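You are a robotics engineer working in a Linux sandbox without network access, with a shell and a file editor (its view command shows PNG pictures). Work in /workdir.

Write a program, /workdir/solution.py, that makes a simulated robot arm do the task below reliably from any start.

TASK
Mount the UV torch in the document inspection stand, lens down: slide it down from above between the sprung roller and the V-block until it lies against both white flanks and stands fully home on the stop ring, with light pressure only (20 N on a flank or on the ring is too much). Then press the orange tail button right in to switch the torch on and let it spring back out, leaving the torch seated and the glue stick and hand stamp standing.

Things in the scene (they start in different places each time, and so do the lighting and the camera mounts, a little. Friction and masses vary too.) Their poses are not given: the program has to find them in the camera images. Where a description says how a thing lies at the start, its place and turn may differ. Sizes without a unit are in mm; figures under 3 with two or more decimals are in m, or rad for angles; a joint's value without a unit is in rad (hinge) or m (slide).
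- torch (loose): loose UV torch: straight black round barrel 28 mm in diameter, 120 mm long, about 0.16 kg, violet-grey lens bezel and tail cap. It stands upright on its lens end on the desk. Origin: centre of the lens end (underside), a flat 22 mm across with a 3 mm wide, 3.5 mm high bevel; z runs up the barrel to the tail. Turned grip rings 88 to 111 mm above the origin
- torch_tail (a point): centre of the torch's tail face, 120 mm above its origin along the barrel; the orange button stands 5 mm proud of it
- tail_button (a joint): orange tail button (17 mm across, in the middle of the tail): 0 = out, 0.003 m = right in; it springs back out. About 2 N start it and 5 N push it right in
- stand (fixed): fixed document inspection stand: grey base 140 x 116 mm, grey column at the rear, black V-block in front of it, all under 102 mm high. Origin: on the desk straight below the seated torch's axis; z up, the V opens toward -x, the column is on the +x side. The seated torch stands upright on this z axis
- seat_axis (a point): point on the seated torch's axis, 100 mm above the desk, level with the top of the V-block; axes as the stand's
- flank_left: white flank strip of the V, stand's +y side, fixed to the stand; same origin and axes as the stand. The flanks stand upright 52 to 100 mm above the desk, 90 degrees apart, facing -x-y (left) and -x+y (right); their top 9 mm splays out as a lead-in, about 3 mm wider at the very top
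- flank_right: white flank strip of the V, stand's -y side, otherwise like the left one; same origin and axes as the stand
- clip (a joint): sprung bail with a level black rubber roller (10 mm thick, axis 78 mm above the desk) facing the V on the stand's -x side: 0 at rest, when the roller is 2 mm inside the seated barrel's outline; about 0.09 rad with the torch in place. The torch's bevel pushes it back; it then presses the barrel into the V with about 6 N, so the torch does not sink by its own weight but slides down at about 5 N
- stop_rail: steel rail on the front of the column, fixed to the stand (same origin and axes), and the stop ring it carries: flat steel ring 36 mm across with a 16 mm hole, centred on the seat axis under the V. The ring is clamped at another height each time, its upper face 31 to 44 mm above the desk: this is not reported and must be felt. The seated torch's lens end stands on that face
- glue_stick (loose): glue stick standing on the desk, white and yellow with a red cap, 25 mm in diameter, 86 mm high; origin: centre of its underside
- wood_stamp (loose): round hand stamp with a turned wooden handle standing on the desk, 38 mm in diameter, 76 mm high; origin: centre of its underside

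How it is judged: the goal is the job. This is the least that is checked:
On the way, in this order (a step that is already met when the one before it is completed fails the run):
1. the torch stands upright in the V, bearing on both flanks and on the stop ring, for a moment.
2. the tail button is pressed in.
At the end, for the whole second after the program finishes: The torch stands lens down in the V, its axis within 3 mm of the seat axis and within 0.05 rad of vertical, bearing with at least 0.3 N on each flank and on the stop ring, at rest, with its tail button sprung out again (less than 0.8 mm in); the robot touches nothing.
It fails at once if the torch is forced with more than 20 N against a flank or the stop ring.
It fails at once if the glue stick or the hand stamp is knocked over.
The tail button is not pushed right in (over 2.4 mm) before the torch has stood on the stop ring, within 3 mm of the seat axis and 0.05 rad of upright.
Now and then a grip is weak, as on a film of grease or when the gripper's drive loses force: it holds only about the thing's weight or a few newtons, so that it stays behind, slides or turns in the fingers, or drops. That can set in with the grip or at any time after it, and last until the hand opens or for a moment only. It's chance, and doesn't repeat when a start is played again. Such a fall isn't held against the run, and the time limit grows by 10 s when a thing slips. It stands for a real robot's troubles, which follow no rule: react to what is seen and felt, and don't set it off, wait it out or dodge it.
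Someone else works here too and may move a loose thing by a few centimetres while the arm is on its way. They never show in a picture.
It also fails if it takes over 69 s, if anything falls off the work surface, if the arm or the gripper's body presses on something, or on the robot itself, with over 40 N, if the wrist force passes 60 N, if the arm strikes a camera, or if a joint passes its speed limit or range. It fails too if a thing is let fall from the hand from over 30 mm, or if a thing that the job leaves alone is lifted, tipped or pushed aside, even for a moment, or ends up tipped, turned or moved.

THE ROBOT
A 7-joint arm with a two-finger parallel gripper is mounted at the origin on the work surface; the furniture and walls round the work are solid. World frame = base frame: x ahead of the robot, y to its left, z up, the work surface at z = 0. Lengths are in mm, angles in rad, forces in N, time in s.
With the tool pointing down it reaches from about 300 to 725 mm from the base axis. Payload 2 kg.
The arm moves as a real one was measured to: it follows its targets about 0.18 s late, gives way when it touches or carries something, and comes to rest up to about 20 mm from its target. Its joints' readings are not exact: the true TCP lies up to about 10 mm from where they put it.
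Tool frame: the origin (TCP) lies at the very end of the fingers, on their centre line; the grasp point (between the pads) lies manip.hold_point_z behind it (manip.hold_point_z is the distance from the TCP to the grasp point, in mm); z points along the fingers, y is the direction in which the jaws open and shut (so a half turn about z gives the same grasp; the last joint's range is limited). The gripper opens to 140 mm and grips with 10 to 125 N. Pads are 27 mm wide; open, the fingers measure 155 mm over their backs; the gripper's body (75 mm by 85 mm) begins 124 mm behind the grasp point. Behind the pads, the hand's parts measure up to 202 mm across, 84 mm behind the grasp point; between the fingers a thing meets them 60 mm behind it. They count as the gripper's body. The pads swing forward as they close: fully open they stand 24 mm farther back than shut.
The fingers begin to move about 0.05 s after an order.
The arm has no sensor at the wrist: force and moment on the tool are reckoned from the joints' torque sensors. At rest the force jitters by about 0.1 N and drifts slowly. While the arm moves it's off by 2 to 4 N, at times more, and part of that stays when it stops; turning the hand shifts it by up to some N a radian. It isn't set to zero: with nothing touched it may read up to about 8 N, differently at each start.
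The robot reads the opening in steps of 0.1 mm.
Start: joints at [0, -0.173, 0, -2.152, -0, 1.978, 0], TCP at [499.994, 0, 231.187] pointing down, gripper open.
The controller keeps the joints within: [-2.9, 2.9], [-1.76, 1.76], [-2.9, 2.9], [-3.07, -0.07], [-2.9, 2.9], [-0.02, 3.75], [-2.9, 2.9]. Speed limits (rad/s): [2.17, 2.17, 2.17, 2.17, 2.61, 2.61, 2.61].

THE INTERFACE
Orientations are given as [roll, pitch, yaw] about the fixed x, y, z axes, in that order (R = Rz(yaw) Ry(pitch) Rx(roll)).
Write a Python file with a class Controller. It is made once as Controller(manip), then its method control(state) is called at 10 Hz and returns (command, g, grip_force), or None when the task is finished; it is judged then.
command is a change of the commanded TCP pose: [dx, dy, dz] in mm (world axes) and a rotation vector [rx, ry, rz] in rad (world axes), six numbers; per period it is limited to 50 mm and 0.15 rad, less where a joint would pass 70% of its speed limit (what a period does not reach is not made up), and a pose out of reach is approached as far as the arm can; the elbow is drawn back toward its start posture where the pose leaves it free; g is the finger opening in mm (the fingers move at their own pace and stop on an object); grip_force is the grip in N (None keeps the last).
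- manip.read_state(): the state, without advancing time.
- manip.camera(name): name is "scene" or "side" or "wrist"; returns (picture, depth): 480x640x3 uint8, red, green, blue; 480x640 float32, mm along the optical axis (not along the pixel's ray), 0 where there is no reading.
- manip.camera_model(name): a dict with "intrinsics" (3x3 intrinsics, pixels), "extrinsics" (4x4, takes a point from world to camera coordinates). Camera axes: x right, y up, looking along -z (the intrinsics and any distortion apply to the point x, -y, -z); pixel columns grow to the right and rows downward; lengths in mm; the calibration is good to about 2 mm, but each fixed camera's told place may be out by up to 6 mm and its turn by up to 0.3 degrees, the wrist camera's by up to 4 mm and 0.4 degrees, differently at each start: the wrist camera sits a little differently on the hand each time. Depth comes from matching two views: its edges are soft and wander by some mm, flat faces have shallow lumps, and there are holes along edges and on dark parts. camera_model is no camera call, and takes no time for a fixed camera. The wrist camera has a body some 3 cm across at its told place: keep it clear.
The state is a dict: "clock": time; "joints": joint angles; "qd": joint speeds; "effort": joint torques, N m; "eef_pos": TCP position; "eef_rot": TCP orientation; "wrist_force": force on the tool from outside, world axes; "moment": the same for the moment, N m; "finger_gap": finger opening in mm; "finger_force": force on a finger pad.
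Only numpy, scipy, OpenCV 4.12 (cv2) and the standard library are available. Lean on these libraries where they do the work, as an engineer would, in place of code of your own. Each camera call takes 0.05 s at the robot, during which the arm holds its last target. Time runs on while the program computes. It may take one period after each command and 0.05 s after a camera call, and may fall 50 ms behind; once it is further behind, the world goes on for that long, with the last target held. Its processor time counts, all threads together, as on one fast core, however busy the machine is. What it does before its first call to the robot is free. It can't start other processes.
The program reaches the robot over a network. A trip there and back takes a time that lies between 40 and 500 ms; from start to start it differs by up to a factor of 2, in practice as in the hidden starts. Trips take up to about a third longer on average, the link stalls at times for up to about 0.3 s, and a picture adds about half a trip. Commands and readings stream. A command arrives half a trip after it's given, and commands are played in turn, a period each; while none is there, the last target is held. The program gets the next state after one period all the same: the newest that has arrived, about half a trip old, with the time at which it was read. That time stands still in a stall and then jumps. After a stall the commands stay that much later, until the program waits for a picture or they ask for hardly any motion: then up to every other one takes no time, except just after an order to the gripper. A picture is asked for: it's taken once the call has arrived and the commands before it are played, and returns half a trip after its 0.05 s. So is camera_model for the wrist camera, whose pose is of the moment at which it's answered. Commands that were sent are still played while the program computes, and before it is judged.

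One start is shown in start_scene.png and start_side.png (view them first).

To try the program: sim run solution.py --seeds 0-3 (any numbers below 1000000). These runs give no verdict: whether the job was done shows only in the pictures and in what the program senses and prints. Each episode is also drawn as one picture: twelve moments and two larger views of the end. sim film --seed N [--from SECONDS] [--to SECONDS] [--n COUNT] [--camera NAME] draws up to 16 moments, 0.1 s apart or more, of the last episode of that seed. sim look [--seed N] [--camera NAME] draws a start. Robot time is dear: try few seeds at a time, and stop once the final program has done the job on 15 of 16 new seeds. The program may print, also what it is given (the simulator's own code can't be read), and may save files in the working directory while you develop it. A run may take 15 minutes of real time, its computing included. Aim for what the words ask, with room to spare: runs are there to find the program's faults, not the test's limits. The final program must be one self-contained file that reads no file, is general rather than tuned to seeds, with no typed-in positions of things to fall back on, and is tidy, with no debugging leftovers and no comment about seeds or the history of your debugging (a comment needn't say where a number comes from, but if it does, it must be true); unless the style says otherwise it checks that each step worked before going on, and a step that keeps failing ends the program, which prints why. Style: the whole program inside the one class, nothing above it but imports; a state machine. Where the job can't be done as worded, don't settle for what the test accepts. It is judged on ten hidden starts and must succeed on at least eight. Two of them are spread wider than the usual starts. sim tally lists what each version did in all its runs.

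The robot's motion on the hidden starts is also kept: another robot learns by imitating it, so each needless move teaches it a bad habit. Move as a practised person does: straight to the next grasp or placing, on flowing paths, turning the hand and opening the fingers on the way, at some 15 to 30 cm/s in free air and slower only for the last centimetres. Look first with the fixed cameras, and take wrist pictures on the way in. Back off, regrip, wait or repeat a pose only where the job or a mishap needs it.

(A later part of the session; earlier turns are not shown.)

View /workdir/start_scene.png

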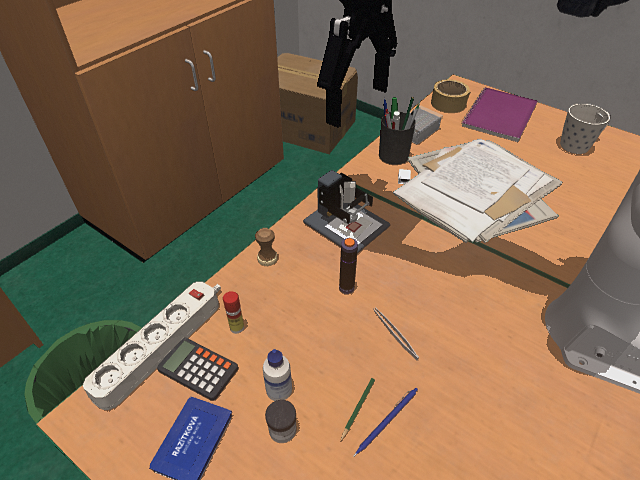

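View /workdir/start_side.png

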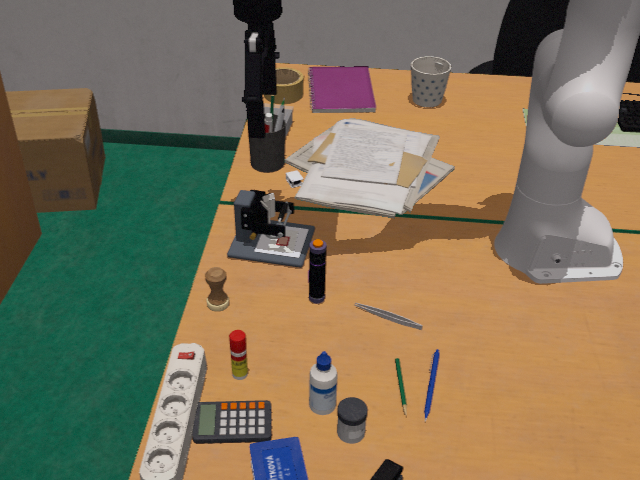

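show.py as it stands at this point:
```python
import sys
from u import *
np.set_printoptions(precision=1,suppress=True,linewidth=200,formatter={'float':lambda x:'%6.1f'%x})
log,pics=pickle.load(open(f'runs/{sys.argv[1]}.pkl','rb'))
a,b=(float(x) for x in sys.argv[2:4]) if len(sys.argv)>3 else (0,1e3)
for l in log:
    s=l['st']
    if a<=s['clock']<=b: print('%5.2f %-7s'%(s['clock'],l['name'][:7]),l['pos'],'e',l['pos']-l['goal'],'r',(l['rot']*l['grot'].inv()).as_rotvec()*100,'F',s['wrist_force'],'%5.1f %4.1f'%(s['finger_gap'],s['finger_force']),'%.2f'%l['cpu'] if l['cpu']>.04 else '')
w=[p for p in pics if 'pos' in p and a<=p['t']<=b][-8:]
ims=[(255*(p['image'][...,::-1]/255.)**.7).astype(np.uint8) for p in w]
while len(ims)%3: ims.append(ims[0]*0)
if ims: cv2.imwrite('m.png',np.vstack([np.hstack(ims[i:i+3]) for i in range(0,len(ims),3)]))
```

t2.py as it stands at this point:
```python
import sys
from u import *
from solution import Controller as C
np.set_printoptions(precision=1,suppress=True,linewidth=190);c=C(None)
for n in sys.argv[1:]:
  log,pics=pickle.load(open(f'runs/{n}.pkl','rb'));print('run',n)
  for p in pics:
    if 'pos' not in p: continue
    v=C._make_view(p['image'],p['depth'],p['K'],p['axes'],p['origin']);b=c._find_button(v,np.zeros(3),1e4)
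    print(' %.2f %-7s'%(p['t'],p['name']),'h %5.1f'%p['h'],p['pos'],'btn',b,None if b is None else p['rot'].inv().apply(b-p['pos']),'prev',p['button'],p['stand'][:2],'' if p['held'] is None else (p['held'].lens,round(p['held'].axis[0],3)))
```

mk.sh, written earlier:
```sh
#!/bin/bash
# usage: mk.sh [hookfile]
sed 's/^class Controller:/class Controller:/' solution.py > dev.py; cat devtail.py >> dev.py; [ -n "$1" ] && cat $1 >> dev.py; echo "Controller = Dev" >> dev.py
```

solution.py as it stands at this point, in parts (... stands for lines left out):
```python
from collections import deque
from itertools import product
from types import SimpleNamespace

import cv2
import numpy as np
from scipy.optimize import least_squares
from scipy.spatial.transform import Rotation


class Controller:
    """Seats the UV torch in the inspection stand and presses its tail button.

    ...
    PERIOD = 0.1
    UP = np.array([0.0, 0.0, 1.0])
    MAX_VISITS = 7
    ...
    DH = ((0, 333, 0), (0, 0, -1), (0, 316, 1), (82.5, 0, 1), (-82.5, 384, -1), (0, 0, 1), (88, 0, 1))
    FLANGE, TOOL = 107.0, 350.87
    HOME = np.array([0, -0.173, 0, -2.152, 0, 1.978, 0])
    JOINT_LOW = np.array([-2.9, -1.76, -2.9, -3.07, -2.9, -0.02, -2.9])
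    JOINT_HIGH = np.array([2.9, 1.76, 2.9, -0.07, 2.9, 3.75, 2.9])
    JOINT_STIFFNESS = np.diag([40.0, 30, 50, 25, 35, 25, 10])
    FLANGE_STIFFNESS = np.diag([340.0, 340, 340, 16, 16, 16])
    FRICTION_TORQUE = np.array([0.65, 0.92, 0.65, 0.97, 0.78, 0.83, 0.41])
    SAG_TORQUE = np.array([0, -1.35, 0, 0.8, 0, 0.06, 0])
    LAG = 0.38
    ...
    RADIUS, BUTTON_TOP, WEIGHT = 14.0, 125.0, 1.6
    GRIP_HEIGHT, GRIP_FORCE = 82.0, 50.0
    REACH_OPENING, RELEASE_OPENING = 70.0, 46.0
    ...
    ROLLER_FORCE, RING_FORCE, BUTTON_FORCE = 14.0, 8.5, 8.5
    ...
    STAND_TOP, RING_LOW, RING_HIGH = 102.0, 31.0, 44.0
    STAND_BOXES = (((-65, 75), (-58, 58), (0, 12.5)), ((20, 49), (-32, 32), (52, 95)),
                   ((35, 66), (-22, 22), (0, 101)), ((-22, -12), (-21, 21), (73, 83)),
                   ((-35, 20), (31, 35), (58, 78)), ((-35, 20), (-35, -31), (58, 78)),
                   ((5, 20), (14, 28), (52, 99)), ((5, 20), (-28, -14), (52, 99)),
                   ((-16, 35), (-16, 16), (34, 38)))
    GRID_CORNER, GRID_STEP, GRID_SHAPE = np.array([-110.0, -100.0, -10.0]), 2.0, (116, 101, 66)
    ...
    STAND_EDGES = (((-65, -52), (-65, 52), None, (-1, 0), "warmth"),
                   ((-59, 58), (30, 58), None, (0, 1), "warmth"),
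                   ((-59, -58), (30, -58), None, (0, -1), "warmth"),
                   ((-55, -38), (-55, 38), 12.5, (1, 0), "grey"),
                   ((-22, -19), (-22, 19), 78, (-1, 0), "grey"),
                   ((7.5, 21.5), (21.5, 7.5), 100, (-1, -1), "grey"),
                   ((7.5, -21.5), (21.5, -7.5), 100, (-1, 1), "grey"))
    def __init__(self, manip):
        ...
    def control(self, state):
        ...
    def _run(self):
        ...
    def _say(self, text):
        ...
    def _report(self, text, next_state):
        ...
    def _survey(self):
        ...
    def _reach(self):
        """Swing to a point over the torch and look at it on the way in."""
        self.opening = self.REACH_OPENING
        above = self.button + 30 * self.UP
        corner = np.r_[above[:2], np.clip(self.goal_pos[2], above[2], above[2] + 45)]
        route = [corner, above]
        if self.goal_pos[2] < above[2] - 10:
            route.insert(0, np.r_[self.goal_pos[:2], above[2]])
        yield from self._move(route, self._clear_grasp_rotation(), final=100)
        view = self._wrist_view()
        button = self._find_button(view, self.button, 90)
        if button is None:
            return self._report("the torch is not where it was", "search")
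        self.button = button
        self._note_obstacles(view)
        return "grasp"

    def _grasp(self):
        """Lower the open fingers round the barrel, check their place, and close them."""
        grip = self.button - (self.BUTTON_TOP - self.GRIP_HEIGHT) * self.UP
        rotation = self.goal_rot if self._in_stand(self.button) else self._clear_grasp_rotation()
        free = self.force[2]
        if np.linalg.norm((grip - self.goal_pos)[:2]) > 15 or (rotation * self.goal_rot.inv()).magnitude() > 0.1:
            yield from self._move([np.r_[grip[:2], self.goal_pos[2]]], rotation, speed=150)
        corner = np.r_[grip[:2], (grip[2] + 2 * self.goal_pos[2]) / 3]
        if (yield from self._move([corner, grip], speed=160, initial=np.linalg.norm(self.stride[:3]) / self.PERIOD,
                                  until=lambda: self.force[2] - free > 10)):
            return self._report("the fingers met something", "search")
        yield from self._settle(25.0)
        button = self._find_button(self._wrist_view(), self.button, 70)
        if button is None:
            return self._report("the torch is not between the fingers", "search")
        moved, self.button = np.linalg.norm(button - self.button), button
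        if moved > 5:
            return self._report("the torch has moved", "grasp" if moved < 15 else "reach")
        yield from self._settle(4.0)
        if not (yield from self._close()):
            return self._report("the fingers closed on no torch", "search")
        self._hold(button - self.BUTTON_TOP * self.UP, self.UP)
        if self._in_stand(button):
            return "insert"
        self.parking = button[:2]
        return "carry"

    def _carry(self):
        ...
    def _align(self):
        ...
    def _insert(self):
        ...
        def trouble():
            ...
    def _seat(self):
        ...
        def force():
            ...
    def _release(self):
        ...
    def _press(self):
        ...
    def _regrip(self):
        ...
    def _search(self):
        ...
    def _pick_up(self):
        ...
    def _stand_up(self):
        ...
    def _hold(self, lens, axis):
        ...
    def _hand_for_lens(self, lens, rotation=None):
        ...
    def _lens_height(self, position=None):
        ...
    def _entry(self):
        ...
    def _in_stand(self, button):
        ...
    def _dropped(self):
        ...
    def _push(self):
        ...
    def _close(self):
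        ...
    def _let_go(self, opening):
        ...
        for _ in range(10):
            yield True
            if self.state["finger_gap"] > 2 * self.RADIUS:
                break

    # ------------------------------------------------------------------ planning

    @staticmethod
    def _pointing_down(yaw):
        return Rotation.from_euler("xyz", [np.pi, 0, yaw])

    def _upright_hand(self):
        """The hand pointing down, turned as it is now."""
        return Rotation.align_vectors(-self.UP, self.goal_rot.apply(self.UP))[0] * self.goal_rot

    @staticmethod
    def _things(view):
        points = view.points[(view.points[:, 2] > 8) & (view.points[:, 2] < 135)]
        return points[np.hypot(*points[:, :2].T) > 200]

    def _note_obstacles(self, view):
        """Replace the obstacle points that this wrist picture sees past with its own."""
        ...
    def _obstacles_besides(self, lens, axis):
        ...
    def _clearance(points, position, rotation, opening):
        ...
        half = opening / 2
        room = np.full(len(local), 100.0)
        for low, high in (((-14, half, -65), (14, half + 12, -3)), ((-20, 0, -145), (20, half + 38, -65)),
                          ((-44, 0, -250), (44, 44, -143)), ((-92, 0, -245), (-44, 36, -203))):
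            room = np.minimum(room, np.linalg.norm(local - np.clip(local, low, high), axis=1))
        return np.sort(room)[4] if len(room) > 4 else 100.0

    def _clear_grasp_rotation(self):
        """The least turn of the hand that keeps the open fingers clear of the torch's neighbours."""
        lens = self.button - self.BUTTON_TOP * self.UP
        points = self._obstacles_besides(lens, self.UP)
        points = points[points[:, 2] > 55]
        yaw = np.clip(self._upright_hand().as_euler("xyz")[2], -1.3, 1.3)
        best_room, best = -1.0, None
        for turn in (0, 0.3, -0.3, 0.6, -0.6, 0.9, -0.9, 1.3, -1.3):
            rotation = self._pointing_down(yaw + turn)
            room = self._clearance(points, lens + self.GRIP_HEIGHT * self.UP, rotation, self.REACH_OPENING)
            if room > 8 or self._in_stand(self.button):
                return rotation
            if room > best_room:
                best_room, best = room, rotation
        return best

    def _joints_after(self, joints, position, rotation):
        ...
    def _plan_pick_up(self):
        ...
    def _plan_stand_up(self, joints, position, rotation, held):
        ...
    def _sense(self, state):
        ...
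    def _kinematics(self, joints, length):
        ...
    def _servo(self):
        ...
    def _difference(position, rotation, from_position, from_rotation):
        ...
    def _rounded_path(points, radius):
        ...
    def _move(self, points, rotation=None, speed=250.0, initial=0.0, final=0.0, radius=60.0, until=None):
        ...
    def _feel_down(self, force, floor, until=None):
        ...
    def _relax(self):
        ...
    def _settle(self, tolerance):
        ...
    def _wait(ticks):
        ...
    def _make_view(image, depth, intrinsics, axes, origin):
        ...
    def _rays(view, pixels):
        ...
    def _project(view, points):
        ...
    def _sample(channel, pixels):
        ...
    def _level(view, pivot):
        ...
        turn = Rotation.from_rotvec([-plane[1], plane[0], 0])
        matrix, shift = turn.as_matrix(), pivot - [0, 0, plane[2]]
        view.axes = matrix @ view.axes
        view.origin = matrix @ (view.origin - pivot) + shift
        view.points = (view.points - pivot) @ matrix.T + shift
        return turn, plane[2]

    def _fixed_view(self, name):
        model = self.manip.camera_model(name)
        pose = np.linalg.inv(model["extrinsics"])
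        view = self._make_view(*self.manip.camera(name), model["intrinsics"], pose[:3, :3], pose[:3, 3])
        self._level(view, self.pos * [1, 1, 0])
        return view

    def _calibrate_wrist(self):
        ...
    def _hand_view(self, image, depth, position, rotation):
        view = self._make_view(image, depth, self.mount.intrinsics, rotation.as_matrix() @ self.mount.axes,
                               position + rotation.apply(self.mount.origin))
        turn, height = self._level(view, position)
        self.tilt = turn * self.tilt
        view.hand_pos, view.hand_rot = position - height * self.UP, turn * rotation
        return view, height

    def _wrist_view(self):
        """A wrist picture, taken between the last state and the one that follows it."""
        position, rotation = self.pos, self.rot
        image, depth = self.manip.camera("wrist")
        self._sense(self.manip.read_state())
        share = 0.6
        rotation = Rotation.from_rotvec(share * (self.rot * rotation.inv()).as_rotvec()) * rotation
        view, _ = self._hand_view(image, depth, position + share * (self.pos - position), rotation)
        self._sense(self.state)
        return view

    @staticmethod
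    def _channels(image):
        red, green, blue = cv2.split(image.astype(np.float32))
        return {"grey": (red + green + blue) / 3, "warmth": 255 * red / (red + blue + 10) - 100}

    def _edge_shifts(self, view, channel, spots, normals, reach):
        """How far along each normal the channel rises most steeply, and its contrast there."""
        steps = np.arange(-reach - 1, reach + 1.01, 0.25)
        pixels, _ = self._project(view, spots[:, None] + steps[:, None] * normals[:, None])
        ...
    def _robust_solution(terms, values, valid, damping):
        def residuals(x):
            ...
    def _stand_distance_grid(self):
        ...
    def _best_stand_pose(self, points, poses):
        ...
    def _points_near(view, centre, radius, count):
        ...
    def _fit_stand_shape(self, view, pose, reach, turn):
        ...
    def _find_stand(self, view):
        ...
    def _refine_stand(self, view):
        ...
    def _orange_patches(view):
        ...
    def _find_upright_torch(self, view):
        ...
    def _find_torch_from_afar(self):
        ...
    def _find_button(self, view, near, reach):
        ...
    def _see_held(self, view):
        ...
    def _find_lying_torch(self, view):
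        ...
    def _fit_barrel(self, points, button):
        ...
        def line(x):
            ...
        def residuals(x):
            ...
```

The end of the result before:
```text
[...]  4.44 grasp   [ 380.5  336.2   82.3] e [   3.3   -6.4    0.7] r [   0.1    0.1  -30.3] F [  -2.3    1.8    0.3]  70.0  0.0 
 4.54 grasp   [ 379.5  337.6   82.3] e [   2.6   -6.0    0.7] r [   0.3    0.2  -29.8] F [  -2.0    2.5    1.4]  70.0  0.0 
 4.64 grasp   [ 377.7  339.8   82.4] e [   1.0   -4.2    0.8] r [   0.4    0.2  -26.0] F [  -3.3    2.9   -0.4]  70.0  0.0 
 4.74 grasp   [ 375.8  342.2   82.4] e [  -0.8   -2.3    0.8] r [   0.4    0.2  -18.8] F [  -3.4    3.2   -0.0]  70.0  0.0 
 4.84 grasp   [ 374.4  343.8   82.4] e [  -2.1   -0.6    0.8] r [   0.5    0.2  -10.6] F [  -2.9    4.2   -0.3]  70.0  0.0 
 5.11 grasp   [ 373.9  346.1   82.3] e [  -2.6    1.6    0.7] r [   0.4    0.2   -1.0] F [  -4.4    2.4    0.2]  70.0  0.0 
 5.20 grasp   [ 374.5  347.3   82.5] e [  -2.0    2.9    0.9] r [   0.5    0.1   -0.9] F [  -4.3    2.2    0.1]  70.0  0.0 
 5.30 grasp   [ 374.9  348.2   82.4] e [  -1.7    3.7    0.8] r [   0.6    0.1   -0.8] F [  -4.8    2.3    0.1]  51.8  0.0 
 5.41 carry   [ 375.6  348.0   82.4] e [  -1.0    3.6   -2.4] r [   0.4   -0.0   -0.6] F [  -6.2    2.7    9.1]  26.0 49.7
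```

```bash
cd /workdir; python3 show.py 6 12.5 15.3; python3 - <<'E'
s=open('solution.py').read()
a=s.index('    def _wrist_view(self)');b=s.index('    @staticmethod\n    def _channels')
s=s[:a]+'''    def _wrist_view(self):
        """A wrist picture. It is taken a little over halfway between the states before and after the call."""
        states = [self.state]
        image, depth = self.manip.camera("wrist")
        states.append(self.manip.read_state())
        start, end = (state["clock"] for state in states)
        joints = CubicHermiteSpline([0, max(end - start, 0.01)], [state["joints"] for state in states],
                                    [state["qd"] for state in states])(0.58 * (end - start))
        position, matrix, _ = self._kinematics(joints, self.TOOL)
        view, _ = self._hand_view(image, depth, position - self.desk_height * self.UP,
                                  self.tilt * Rotation.from_matrix(matrix))
        self._sense(states[1])
        return view

'''+s[b:]
s=s.replace("from scipy.optimize","from scipy.interpolate import CubicHermiteSpline\nfrom scipy.optimize")
s=s.replace("self._clear_grasp_rotation(), final=100)","self._clear_grasp_rotation(14), final=100)")
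s=s.replace("self.goal_rot if self._in_stand(self.button) else self._clear_grasp_rotation()","self._clear_grasp_rotation(6)")
s=s.replace("def _clear_grasp_rotation(self):","def _clear_grasp_rotation(self, margin):").replace("room > 8 or","room > margin or")
open('solution.py','w').write(s)
s=open('devtail.py').read()
s=s.replace("    def _fixed_view","""    def _wrist_view(s):
        a=s.state; v=super()._wrist_view(); s.pics[-1].update(a=a,b=s.state,dz=s.desk_height,tilt=s.tilt); return v
    def _fixed_view""")
open('devtail.py','w').write(s)
E
cat > h_drop.py <<'E'
def hook(s,out):
    if s.t0 is None and s.name=='carry' and s.pos[2]>185: s.t0=s.state['clock']
    if s.t0 is not None and s.state['clock']<s.t0+.35: return out[0],30.5,10
    return out
Dev.hook=hook
E
./mk.sh h_drop.py; sim run dev.py --seeds 5-7
```

```text
12.50 insert  [ 454.5   85.6  156.5] e [  -1.5   -0.5   19.0] r [  -0.4   -0.2    0.3] F [  -1.4   -2.1    3.4]  26.0 49.4 
12.57 insert  [ 454.4   85.5  155.9] e [  -1.6   -0.5   22.2] r [  -0.4   -0.2    0.3] F [  -2.0   -1.7    3.1]  26.0 49.2 
12.94 seat    [ 454.1   85.8  140.4] e [  -2.0   -0.3    9.2] r [  -0.6   -0.6    0.5] F [  -0.3   -1.1    0.9]  26.0 49.0 0.04
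13.03 seat    [ 454.2   85.9  137.2] e [  -1.9   -0.2    8.4] r [  -0.6   -0.5    0.5] F [  -0.7   -1.5    0.3]  26.0 49.0 
13.13 seat    [ 454.2   85.9  135.8] e [  -1.8   -0.1    9.4] r [  -0.7   -0.3    0.5] F [  -1.1   -1.6   -0.2]  26.0 49.0 
13.23 seat    [ 454.2   85.9  135.6] e [  -1.8   -0.1   11.6] r [  -0.7   -0.3    0.5] F [  -1.2   -1.5   -0.2]  26.0 49.0 
13.31 seat    [ 454.2   85.9  135.6] e [  -1.8   -0.1   14.0] r [  -0.7   -0.3    0.5] F [  -1.1   -1.7    0.4]  26.0 49.0 
13.44 seat    [ 454.2   85.9  134.0] e [  -1.9   -0.1   14.7] r [  -0.7   -0.4    0.5] F [  -1.8   -1.9    0.2]  26.0 49.1 
13.53 seat    [ 454.2   86.0  131.7] e [  -1.9   -0.1   14.9] r [  -0.7   -0.5    0.6] F [  -1.8   -0.9   -0.6]  26.0 49.1 
13.62 seat    [ 454.2   86.0  129.2] e [  -1.9   -0.0   14.8] r [  -0.8   -0.5    0.6] F [  -1.0   -1.4    0.5]  26.0 49.1 
13.71 seat    [ 454.2   86.0  126.9] e [  -1.8    0.0   14.9] r [  -0.8   -0.5    0.6] F [  -1.4   -0.7    0.2]  26.0 49.0 
13.83 seat    [ 455.2   86.3  123.8] e [  -0.9    0.3   14.2] r [  -0.8   -0.7    0.6] F [  -0.1   -0.2   -0.0]  26.0 49.2 
13.93 seat    [ 455.3   86.3  121.5] e [  -0.7    0.3   14.3] r [  -0.8   -0.7    0.7] F [  -0.4   -0.9    1.5]  26.0 49.2 
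14.03 seat    [ 455.3   86.4  119.1] e [  -0.8    0.4   14.3] r [  -0.8   -0.7    0.7] F [  -0.9   -1.2    2.1]  26.0 49.2 
14.14 seat    [ 455.3   86.4  116.6] e [  -0.8    0.4   14.2] r [  -0.9   -0.7    0.7] F [  -1.3   -0.8    1.7]  26.0 49.2 
14.23 seat    [ 455.2   86.4  114.4] e [  -0.8    0.4   14.4] r [  -0.9   -0.7    0.7] F [  -0.7   -0.2    1.6]  26.0 49.2 
14.32 seat    [ 455.2   86.5  112.3] e [  -0.8    0.4   14.7] r [  -0.9   -0.7    0.8] F [  -0.7   -0.3    0.3]  26.0 49.2 
14.44 seat    [ 455.7   86.5  111.4] e [  -0.4    0.4   15.4] r [  -0.9   -0.8    0.8] F [  -2.6   -0.4    3.8]  26.0 50.1 
14.54 seat    [ 455.9   86.5  111.2] e [  -0.2    0.5   16.8] r [  -0.9   -0.9    0.8] F [  -2.6   -0.4    4.2]  26.1 45.9 
14.63 seat    [ 456.4   86.5  110.7] e [   0.4    0.5   15.9] r [  -0.8   -1.1    0.7] F [  -4.5   -0.1    8.1]  26.1 48.4 
14.72 seat    [ 456.4   86.5  110.7] e [   0.4    0.5   15.4] r [  -0.9   -1.1    0.8] F [  -4.5   -0.4    8.2]  26.1 48.4 
14.83 release [ 456.4   86.5  110.7] e [   0.0    0.0    0.0] r [  -0.9   -1.1    0.8] F [  -4.5   -0.3    9.1]  26.1 48.5 
14.93 release [ 456.4   86.5  110.7] e [   0.0    0.0   -0.0] r [  -0.9   -1.1    0.8] F [  -4.7   -0.3    9.2]  26.1 48.5 
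15.04 release [ 456.4   86.5  110.7] e [  -0.0    0.0   -0.0] r [  -0.9   -1.1    0.8] F [  -4.6   -0.3    9.1]  26.1 48.5 
15.13 release [ 456.3   86.7  110.9] e [  -0.1    0.2    0.1] r [  -0.8   -1.1    0.6] F [  -2.3   -2.7    2.8]  26.0 48.6 
15.24 release [ 456.2   86.6  110.9] e [  -0.0    0.1   -2.7] r [  -0.4   -0.8    0.2] F [  -0.6   -2.2   -1.2]  28.3  0.8 
15.26 release [ 456.1   86.6  110.9] e [   0.4    0.2  -11.3] r [  -0.3   -0.8    0.2] F [  -0.6   -1.7   -1.0]  31.9  0.0 
seed 5: ran (37.39 s, 0.29 s of it while the program computed)
  peaks (forces smoothed over 0.04 s; joint_speed as a share of its limit): {'wrist_N': 11.49, 'joint_speed': 0.5}
  printed:
      0.0 s  survey
      0.6 s  reach
      2.5 s  grasp
      3.9 s  carry
      5.6 s  the torch slipped out of the fingers
      5.6 s  search
      6.7 s  pick_up
     13.1 s  stand_up
     22.6 s  reach
     24.4 s  grasp
     26.2 s  carry
     28.0 s  align
     28.4 s  insert
     30.2 s  seat
     32.2 s  the ring is 32.4 mm above the desk
     32.2 s  release
     33.6 s  press
     36.0 s  the button took 11.8 N and is out again
     36.0 s  done
    saved 10
seed 6: ran (32.32 s, 0.31 s of it while the program computed)
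  peaks (forces smoothed over 0.04 s; joint_speed as a share of its limit): {'wrist_N': 8.02, 'joint_speed': 0.53}
  printed:
      0.0 s  survey
      0.4 s  reach
      2.7 s  grasp
      3.9 s  carry
      5.4 s  the torch slipped out of the fingers
      5.4 s  search
      6.5 s  pick_up
     11.1 s  stand_up
     19.6 s  reach
     21.3 s  grasp
     22.6 s  carry
     24.6 s  align
     24.7 s  insert
     26.5 s  seat
     27.7 s  the ring is 47.1 mm above the desk
     27.7 s  release
     28.9 s  press
     31.0 s  the button took 9.7 N and is out again
     31.0 s  done
    saved 9
seed 7: ran (16.5 s, 0.58 s of it while the program computed)
  peaks (forces smoothed over 0.04 s; joint_speed as a share of its limit): {'wrist_N': 3.49, 'joint_speed': 0.33}
  printed:
      0.0 s  survey
      0.6 s  reach
      2.6 s  grasp
      4.0 s  carry
      5.7 s  the torch slipped out of the fingers
      5.7 s  search
      7.7 s  search
      8.3 s  search
     10.5 s  search
     12.6 s  search
     13.7 s  search
     14.3 s  search
     14.8 s  giving up: the step 'search' keeps failing
     14.8 s  failed
    saved 8
seed 5 drawn, picture: /workdir/pics/film_16_5.png
seed 6 drawn, picture: /workdir/pics/film_16_6.png
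seed 7 drawn, picture: /workdir/pics/film_16_7.png
3 run
```

View /workdir/pics/film_16_5.png

View /workdir/pics/film_16_7.png

```bash
cd /workdir; python3 t2.py 9 10; python3 show.py 9 24.5 31; python3 show.py 8 5 20 >/dev/null
```

View /workdir/m.png

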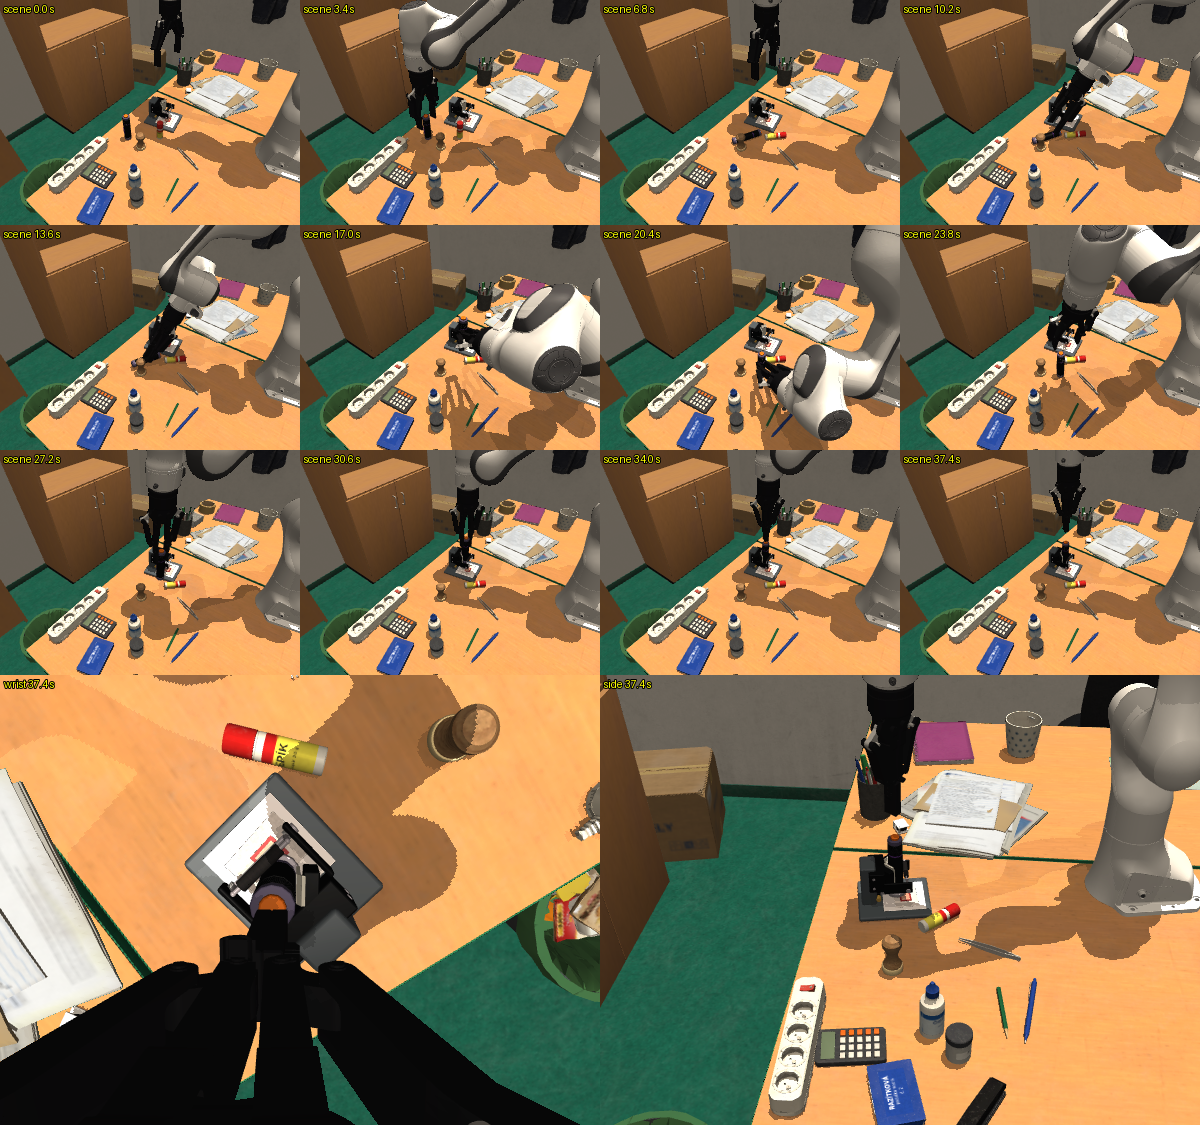

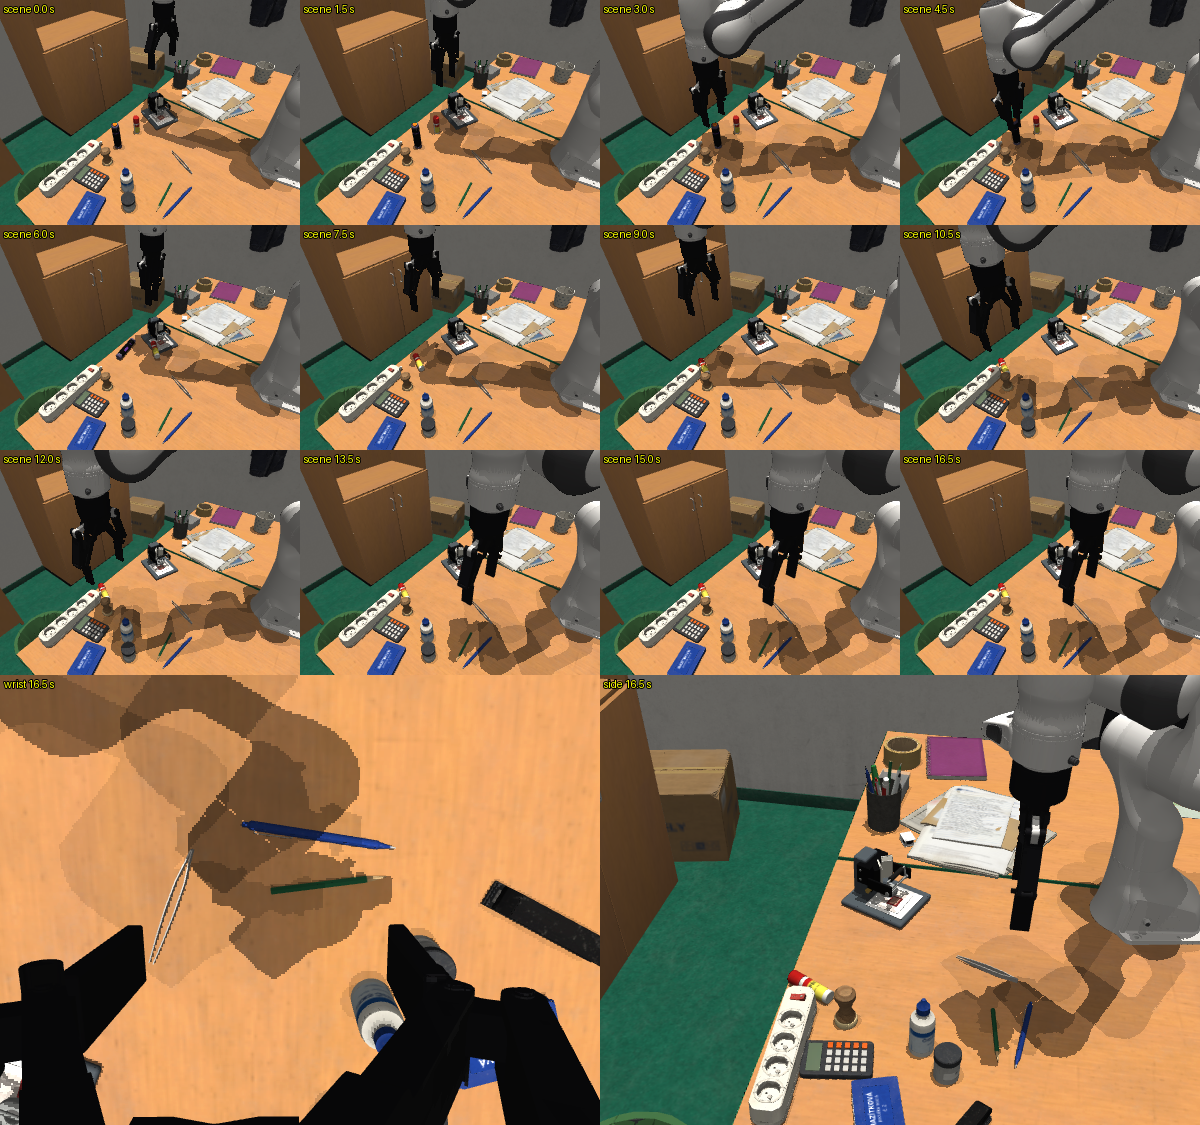

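```text
run 9
 0.41 survey  h   3.6 [499.8   0.  225.7] btn None None prev [370.  344.1 125. ] [487.9  80.8] 
 2.40 reach   h   4.8 [375.  328.  172.4] btn [377.6 339.8 124.6] [ -0.9 -12.3  47.7] prev [375.7 335.5 125. ] [493.7  72.2] 
 3.29 grasp   h  -2.4 [377.4 337.7  90.9] btn [376.1 344.2 124.6] [ -2.8  -5.8 -33.7] prev [377.6 339.8 124.6] [493.7  72.2] 
 5.77 search  h   0.4 [439.7 201.5 234.8] btn None None prev [376.1 344.2 124.6] [493.7  72.2] 
 6.02 search  h   0.4 [439.7 202.2 235.2] btn None None prev [376.1 344.2 124.6] [493.7  72.2] 
 6.33 search  h   0.4 [438.5 202.9 235.3] btn None None prev [376.1 344.2 124.6] [493.7  72.2] 
 8.97 pick_up h  -3.9 [433.6 201.   55.7] btn None None prev [376.1 344.2 124.6] [493.7  72.2] 
 14.59 stand_up h   3.0 [391.5 265.6 211. ] btn [383.7 270.1 255.9] [ 33.9  -0.6 -30.7] prev [376.1 344.2 124.6] [493.7  72.2] (array([-67.8,   0. ,  37.5]), np.float64(0.851))
 21.03 reach   h   8.8 [387.3 268.8 160.2] btn [396.3 262.  125.1] [10.7  5.4 34.9] prev [387.8 267.  125. ] [493.7  72.2] (array([-69.3,  -0.6,  40. ]), np.float64(0.825))
 22.05 grasp   h   2.0 [394.9 261.2  86.7] btn [397.6 265.7 124.7] [  1.7  -5.4 -37.9] prev [396.3 262.  125.1] [493.7  72.2] (array([-69.3,  -0.6,  40. ]), np.float64(0.825))
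 24.58 align   h   3.8 [493.3  72.3 215.9] btn [494.1  71.7 260.6] [  1.4   0.1 -44.6] prev [397.6 265.7 124.7] [493.7  72.2] (array([-2.1, -0. , 83.7]), np.float64(0.01))
 26.34 insert  h   4.1 [492.6  72.8 138. ] btn [493.5  72.3 182.7] [  1.4   0.1 -44.7] prev [397.6 265.7 124.7] [493.7  73.5] (array([ 0.2,  0.1, 80.4]), np.float64(0.01))
 28.73 release h   5.0 [496.5  74.6 169.4] btn [493.4  74.  168.3] [-2.8  1.5  1.1] prev [397.6 265.7 124.7] [493.7  73.5] (array([ 0.2,  0.1, 80.3]), np.float64(0.01))
 30.77 press   h   6.9 [495.1  75.8 212.6] btn [490.2  75.1 169. ] [-4.9  2.4 43.6] prev [493.4  74.  168.3] [493.7  73.5] (array([ 0.2,  0.1, 80.3]), np.float64(0.01))
run 10
 0.63 survey  h   5.3 [499.8  -0.  224.1] btn None None prev [510.3 262.3 125. ] [448.6  88.2] 
 2.24 reach   h  -1.0 [514.3 250.8 171.9] btn [514.5 262.8 123.9] [  0.2 -13.   47.8] prev [514.5 257.8 125. ] [452.8  83.7] 
 3.23 grasp   h  -0.7 [514.  262.2  83. ] btn [514.  263.2 124.2] [ -0.   -0.9 -41.3] prev [514.5 262.8 123.9] [452.8  83.7] 
 6.07 search  h   0.1 [458.3  96.8 237.5] btn None None prev [514.  263.2 124.2] [452.8  83.7] 
 6.43 search  h   0.3 [457.1  96.2 235.3] btn None None prev [514.  263.2 124.2] [452.8  83.7] 
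 10.99 pick_up h  -2.3 [437.7 192.9  55.1] btn None None prev [514.  263.2 124.2] [452.8  83.7] 
 17.09 stand_up h   2.1 [360.5 245.1 213.1] btn None None prev [514.  263.2 124.2] [452.8  83.7] (array([-55.3,   0. ,  29.6]), np.float64(0.852))
 24.15 reach   h   1.9 [350.  239.7 159.1] btn [371.9 239.5 123.7] [ 18.3 -11.3  35.5] prev [357.8 245.3 125. ] [452.8  83.7] (array([-55.3,   0. ,  29.6]), np.float64(0.852))
 25.49 grasp   h   1.1 [369.6 239.9  82.6] btn [371.3 239.9 124.2] [  1.3  -0.8 -41.6] prev [371.9 239.5 123.7] [452.8  83.7] (array([-55.3,   0. ,  29.6]), np.float64(0.852))
 28.16 align   h   2.4 [453.5  81.2 213.2] btn [451.7  81.9 256.1] [ -1.7   0.1 -42.9] prev [371.3 239.9 124.2] [452.8  83.7] (array([-2.2, -0. , 83.6]), np.float64(0.003))
 29.98 insert  h   2.7 [453.7  83.4 143.2] btn [452.1  84.3 186.2] [ -1.8   0.1 -42.9] prev [371.3 239.9 124.2] [452.5  84.6] (array([-1.6,  0.1, 82.1]), np.float64(-0.001))
 33.30 release h   0.7 [455.9  84.1 157. ] btn [451.9  85.7 155.7] [-4.2  0.9  1.3] prev [371.3 239.9 124.2] [452.5  84.6] (array([-1.7,  0.1, 82.1]), np.float64(-0.001))
 35.75 press   h   1.6 [453.5  88.6 206.7] btn [448.6  87.8 156.8] [-3.7  3.6 49.9] prev [451.9  85.7 155.7] [452.5  84.6] (array([-1.7,  0.1, 82.1]), np.float64(-0.001))
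24.74 insert  [ 494.5   69.9  216.1] e [  -1.8   -2.1    5.2] r [   0.1   -0.8    0.2] F [  -1.7    2.6   -1.1]  26.1 49.1 
24.84 insert  [ 494.4   70.2  212.3] e [  -1.3   -2.4    8.1] r [   0.4   -0.0    0.1] F [  -0.6    2.2   -0.2]  26.1 49.1 
24.93 insert  [ 494.1   71.4  211.0] e [  -1.0   -1.7   13.7] r [   0.5    0.4    0.2] F [  -0.5    1.9   -0.1]  26.1 49.1 
25.05 insert  [ 494.9   72.2  209.8] e [   0.3   -1.3   19.4] r [   0.5    0.4    0.3] F [  -0.6    2.6    1.4]  26.1 49.1 
25.14 insert  [ 496.4   72.3  205.7] e [   2.2   -1.6   22.1] r [   0.4    0.1    0.3] F [  -0.3    2.9    0.3]  26.1 49.1 
25.24 insert  [ 496.5   72.1  198.9] e [   2.6   -2.0   22.2] r [   0.1    0.2    0.3] F [  -1.2    3.1    0.1]  26.1 49.1 
25.35 insert  [ 496.3   72.1  191.3] e [   2.5   -2.1   20.9] r [  -0.2    0.1    0.5] F [   0.2    3.1   -0.6]  26.1 49.1 
25.45 insert  [ 496.1   72.0  184.2] e [   2.3   -2.1   18.1] r [  -0.5   -0.0    0.5] F [   0.1    3.8   -1.3]  26.1 49.1 
25.54 insert  [ 495.6   71.8  177.9] e [   1.8   -2.4   16.0] r [  -0.7   -0.1    0.6] F [  -0.1    4.5   -0.5]  26.1 49.2 
25.64 insert  [ 493.1   72.9  171.8] e [  -0.7   -1.3   14.2] r [  -0.5    0.3    0.5] F [  -0.7    2.9   -1.7]  26.1 49.1 
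25.75 insert  [ 492.7   72.8  167.2] e [  -1.0   -1.3   13.9] r [  -0.4    0.3    0.2] F [  -1.0    1.5   -0.5]  26.1 49.0 
25.85 insert  [ 492.7   72.7  162.7] e [  -1.1   -1.5   13.6] r [  -0.2    0.3   -0.3] F [   0.2    1.7   -0.6]  26.1 49.0 
25.95 insert  [ 493.0   72.7  159.9] e [  -0.8   -1.5   15.0] r [  -0.1    0.3   -0.6] F [  -2.6    1.3    4.2]  26.1 49.5 
26.01 insert  [ 492.9   72.7  159.6] e [  -0.9   -1.5   19.1] r [  -0.0    0.3   -0.7] F [  -2.9    1.1    4.2]  26.1 49.5 
26.15 insert  [ 492.6   72.7  156.9] e [  -1.2   -1.5   20.6] r [   0.1    0.1   -0.7] F [  -2.1    1.6    1.4]  26.1 49.2 
26.24 insert  [ 492.5   72.7  152.4] e [  -1.3   -1.5   20.0] r [   0.2    0.0   -0.4] F [  -1.2    1.9    1.8]  26.1 49.2 
26.52 seat    [ 492.6   72.9  138.6] e [  -1.2   -1.3    8.6] r [   0.1    0.2    0.1] F [  -1.8    2.0    1.8]  26.1 49.2 
26.62 seat    [ 492.6   73.0  135.4] e [  -1.2   -1.2    7.8] r [   0.1    0.3    0.2] F [  -1.8    3.0    1.6]  26.1 49.2 
26.73 seat    [ 492.7   73.0  133.5] e [  -1.1   -1.1    8.3] r [   0.0    0.4    0.2] F [  -0.6    2.7    2.0]  26.1 49.2 
26.82 seat    [ 492.7   73.0  133.1] e [  -1.1   -1.1   10.3] r [   0.0    0.4    0.2] F [  -1.2    2.7    2.3]  26.1 49.2 
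26.93 seat    [ 492.6   73.0  131.7] e [  -1.2   -1.2   11.3] r [   0.1    0.3    0.2] F [  -1.8    2.4    2.3]  26.1 49.2 
27.03 seat    [ 492.6   73.0  129.4] e [  -1.2   -1.1   11.5] r [   0.2    0.2    0.2] F [  -1.7    1.4    2.3]  26.1 49.2 
27.13 seat    [ 492.7   73.2  127.4] e [  -1.0   -1.0    9.5] r [   0.2    0.2    0.2] F [  -3.7    1.0    8.1]  26.1 49.6 
27.23 seat    [ 492.7   73.2  127.4] e [  -1.1   -0.9   10.1] r [   0.2    0.1    0.2] F [  -3.5    1.1    7.3]  26.1 49.5 
27.32 seat    [ 492.7   73.2  127.4] e [  -1.1   -0.9   10.9] r [   0.2    0.1    0.2] F [  -3.1    1.2    6.6]  26.1 49.4 
27.43 seat    [ 492.7   73.2  127.4] e [  -1.1   -0.9   12.0] r [   0.1    0.1    0.2] F [  -2.7    1.3    6.3]  26.1 49.3 
27.52 seat    [ 492.7   73.2  127.4] e [  -1.1   -0.9   12.3] r [   0.2    0.1    0.2] F [  -3.0    1.2    7.6]  26.1 49.4 
27.62 seat    [ 492.7   73.2  127.4] e [  -1.1   -0.9   12.3] r [   0.2    0.1    0.3] F [  -3.2    1.3    8.5]  26.1 49.4 
27.72 release [ 492.7   73.2  127.4] e [   0.0    0.0    0.0] r [   0.2    0.1    0.3] F [  -3.3    1.2    8.5]  26.1 49.5 
27.82 release [ 492.7   73.2  127.4] e [  -0.0    0.0    0.0] r [   0.2    0.1    0.3] F [  -3.2    1.3    8.0]  26.1 49.5 
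27.92 release [ 492.7   73.2  127.4] e [  -0.0    0.0    0.0] r [   0.1    0.1    0.3] F [  -3.0    1.3    7.2]  26.1 49.4 
28.03 release [ 492.7   73.3  127.5] e [   0.0    0.1    0.1] r [   0.1    0.1    0.3] F [  -2.2    1.0    3.3]  26.1 49.1 
28.12 release [ 492.6   73.5  127.5] e [  -0.1    0.3   -2.9] r [   0.0    0.1    0.4] F [  -0.3    1.6    2.0]  40.1  0.0 
28.23 release [ 492.6   73.9  127.5] e [  -0.3    0.7  -11.7] r [  -0.1    0.0    0.5] F [  -0.2    1.8    1.1]  46.0  0.0 
28.32 release [ 492.6   74.1  127.6] e [  -0.6    0.8  -26.1] r [  -0.1    0.0    0.6] F [  -0.3    2.4    1.2]  46.0  0.0 
28.43 release [ 492.9   74.2  129.9] e [  -0.6    0.8  -38.3] r [  -0.2    0.1    0.6] F [  -0.9    2.7   -1.6]  46.0  0.0 
28.52 release [ 493.2   74.2  136.3] e [  -0.5    0.7  -40.8] r [  -0.2    0.5    0.6] F [  -0.2    2.3   -2.0]  46.0  0.0 
28.62 release [ 494.4   74.4  150.5] e [   0.7    0.9  -29.5] r [  -0.3    0.6    0.5] F [   0.1    1.4   -1.2]  46.0  0.0 
28.88 press   [ 496.5   74.3  178.0] e [   2.8    0.8   -2.0] r [   0.1   -0.5    0.3] F [  -0.9    2.0    0.8]  46.0  0.0 
28.98 press   [ 496.1   73.7  180.0] e [   2.4    0.2   -0.1] r [   0.1   -0.6    0.2] F [  -1.2    2.1   -0.2]  46.0  0.0 
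29.08 press   [ 495.9   73.4  179.9] e [   2.2   -0.1    2.3] r [   0.1   -0.5    0.2] F [  -1.0    2.0   -0.7]  25.8  0.0 
29.18 press   [ 495.3   73.2  179.8] e [   1.6   -0.3    4.5] r [  -0.0   -0.4    0.2] F [  -1.0    1.4   -0.3]   1.6  0.0 
29.27 press   [ 495.0   73.2  179.7] e [   1.3   -0.3    6.9] r [  -0.1   -0.3    0.2] F [  -1.1    1.3   -0.3]   0.0  0.0 
29.38 press   [ 494.6   73.0  178.6] e [   0.9   -0.4    8.1] r [  -0.1   -0.3    0.2] F [  -0.5    2.0    0.7]   0.0  0.0 
29.48 press   [ 493.8   72.7  176.0] e [   0.1   -0.8    7.9] r [  -0.1   -0.2    0.2] F [  -0.7    2.0    0.3]   0.0  0.0 
29.58 press   [ 493.7   72.5  173.5] e [  -0.0   -1.0    7.8] r [  -0.2   -0.2    0.1] F [   1.0    3.5    0.3]   0.0  0.2 
29.68 press   [ 493.7   72.5  172.2] e [   0.0   -1.0    8.9] r [  -0.2   -0.2    0.1] F [  -0.2    2.8    2.8]   0.0  1.6 
29.77 press   [ 493.8   72.5  171.9] e [   0.1   -1.0   11.1] r [  -0.2   -0.2    0.2] F [  -0.3    2.6    3.9]   0.0  1.7 
29.88 press   [ 493.8   72.5  171.1] e [   0.1   -1.0   12.0] r [  -0.3   -0.3    0.2] F [  -1.0    2.9    5.3]   0.0  2.1 
29.98 press   [ 493.9   72.5  170.2] e [   0.2   -1.0   10.4] r [  -0.3   -0.5    0.2] F [  -3.2    3.4   10.1]   0.0  4.8 
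30.08 press   [ 494.0   72.5  170.3] e [   0.3   -1.0   10.4] r [  -0.3   -0.5    0.2] F [  -2.6    3.7    9.0]   0.0  4.0 
30.18 press   [ 494.0   72.5  170.3] e [   0.0   -0.1   -3.0] r [  -0.3   -0.5    0.2] F [  -2.7    3.7    9.0]   0.0  3.8 
30.28 press   [ 494.0   72.5  170.3] e [   0.1   -0.3  -11.9] r [  -0.3   -0.5    0.2] F [  -2.6    3.5    8.6]   0.0  3.7 
30.38 press   [ 494.1   72.5  170.5] e [   0.4   -0.7  -26.3] r [  -0.4   -0.6    0.2] F [  -2.5    3.2    5.8]   0.0  2.4 
30.48 press   [ 493.9   72.5  174.7] e [   0.3   -1.2  -36.7] r [  -0.3   -0.3    0.1] F [   0.3    3.7    0.4]   0.0  0.0 
30.57 press   [ 493.8   72.8  182.8] e [   0.3   -1.1  -37.5] r [  -0.2    0.2   -0.1] F [  -0.6    2.4   -0.8]   0.0  0.0 
30.68 press   [ 494.1   73.5  196.8] e [   0.7   -0.5  -26.5] r [  -0.0    0.4   -0.2] F [  -0.3    2.9    0.4]   0.0  0.0 
30.98 done    [ 494.8   76.2  222.4] e [   1.4    2.2   -0.9] r [   0.4   -0.4    0.1] F [  -1.2    3.2    1.5]   0.0  0.0
```

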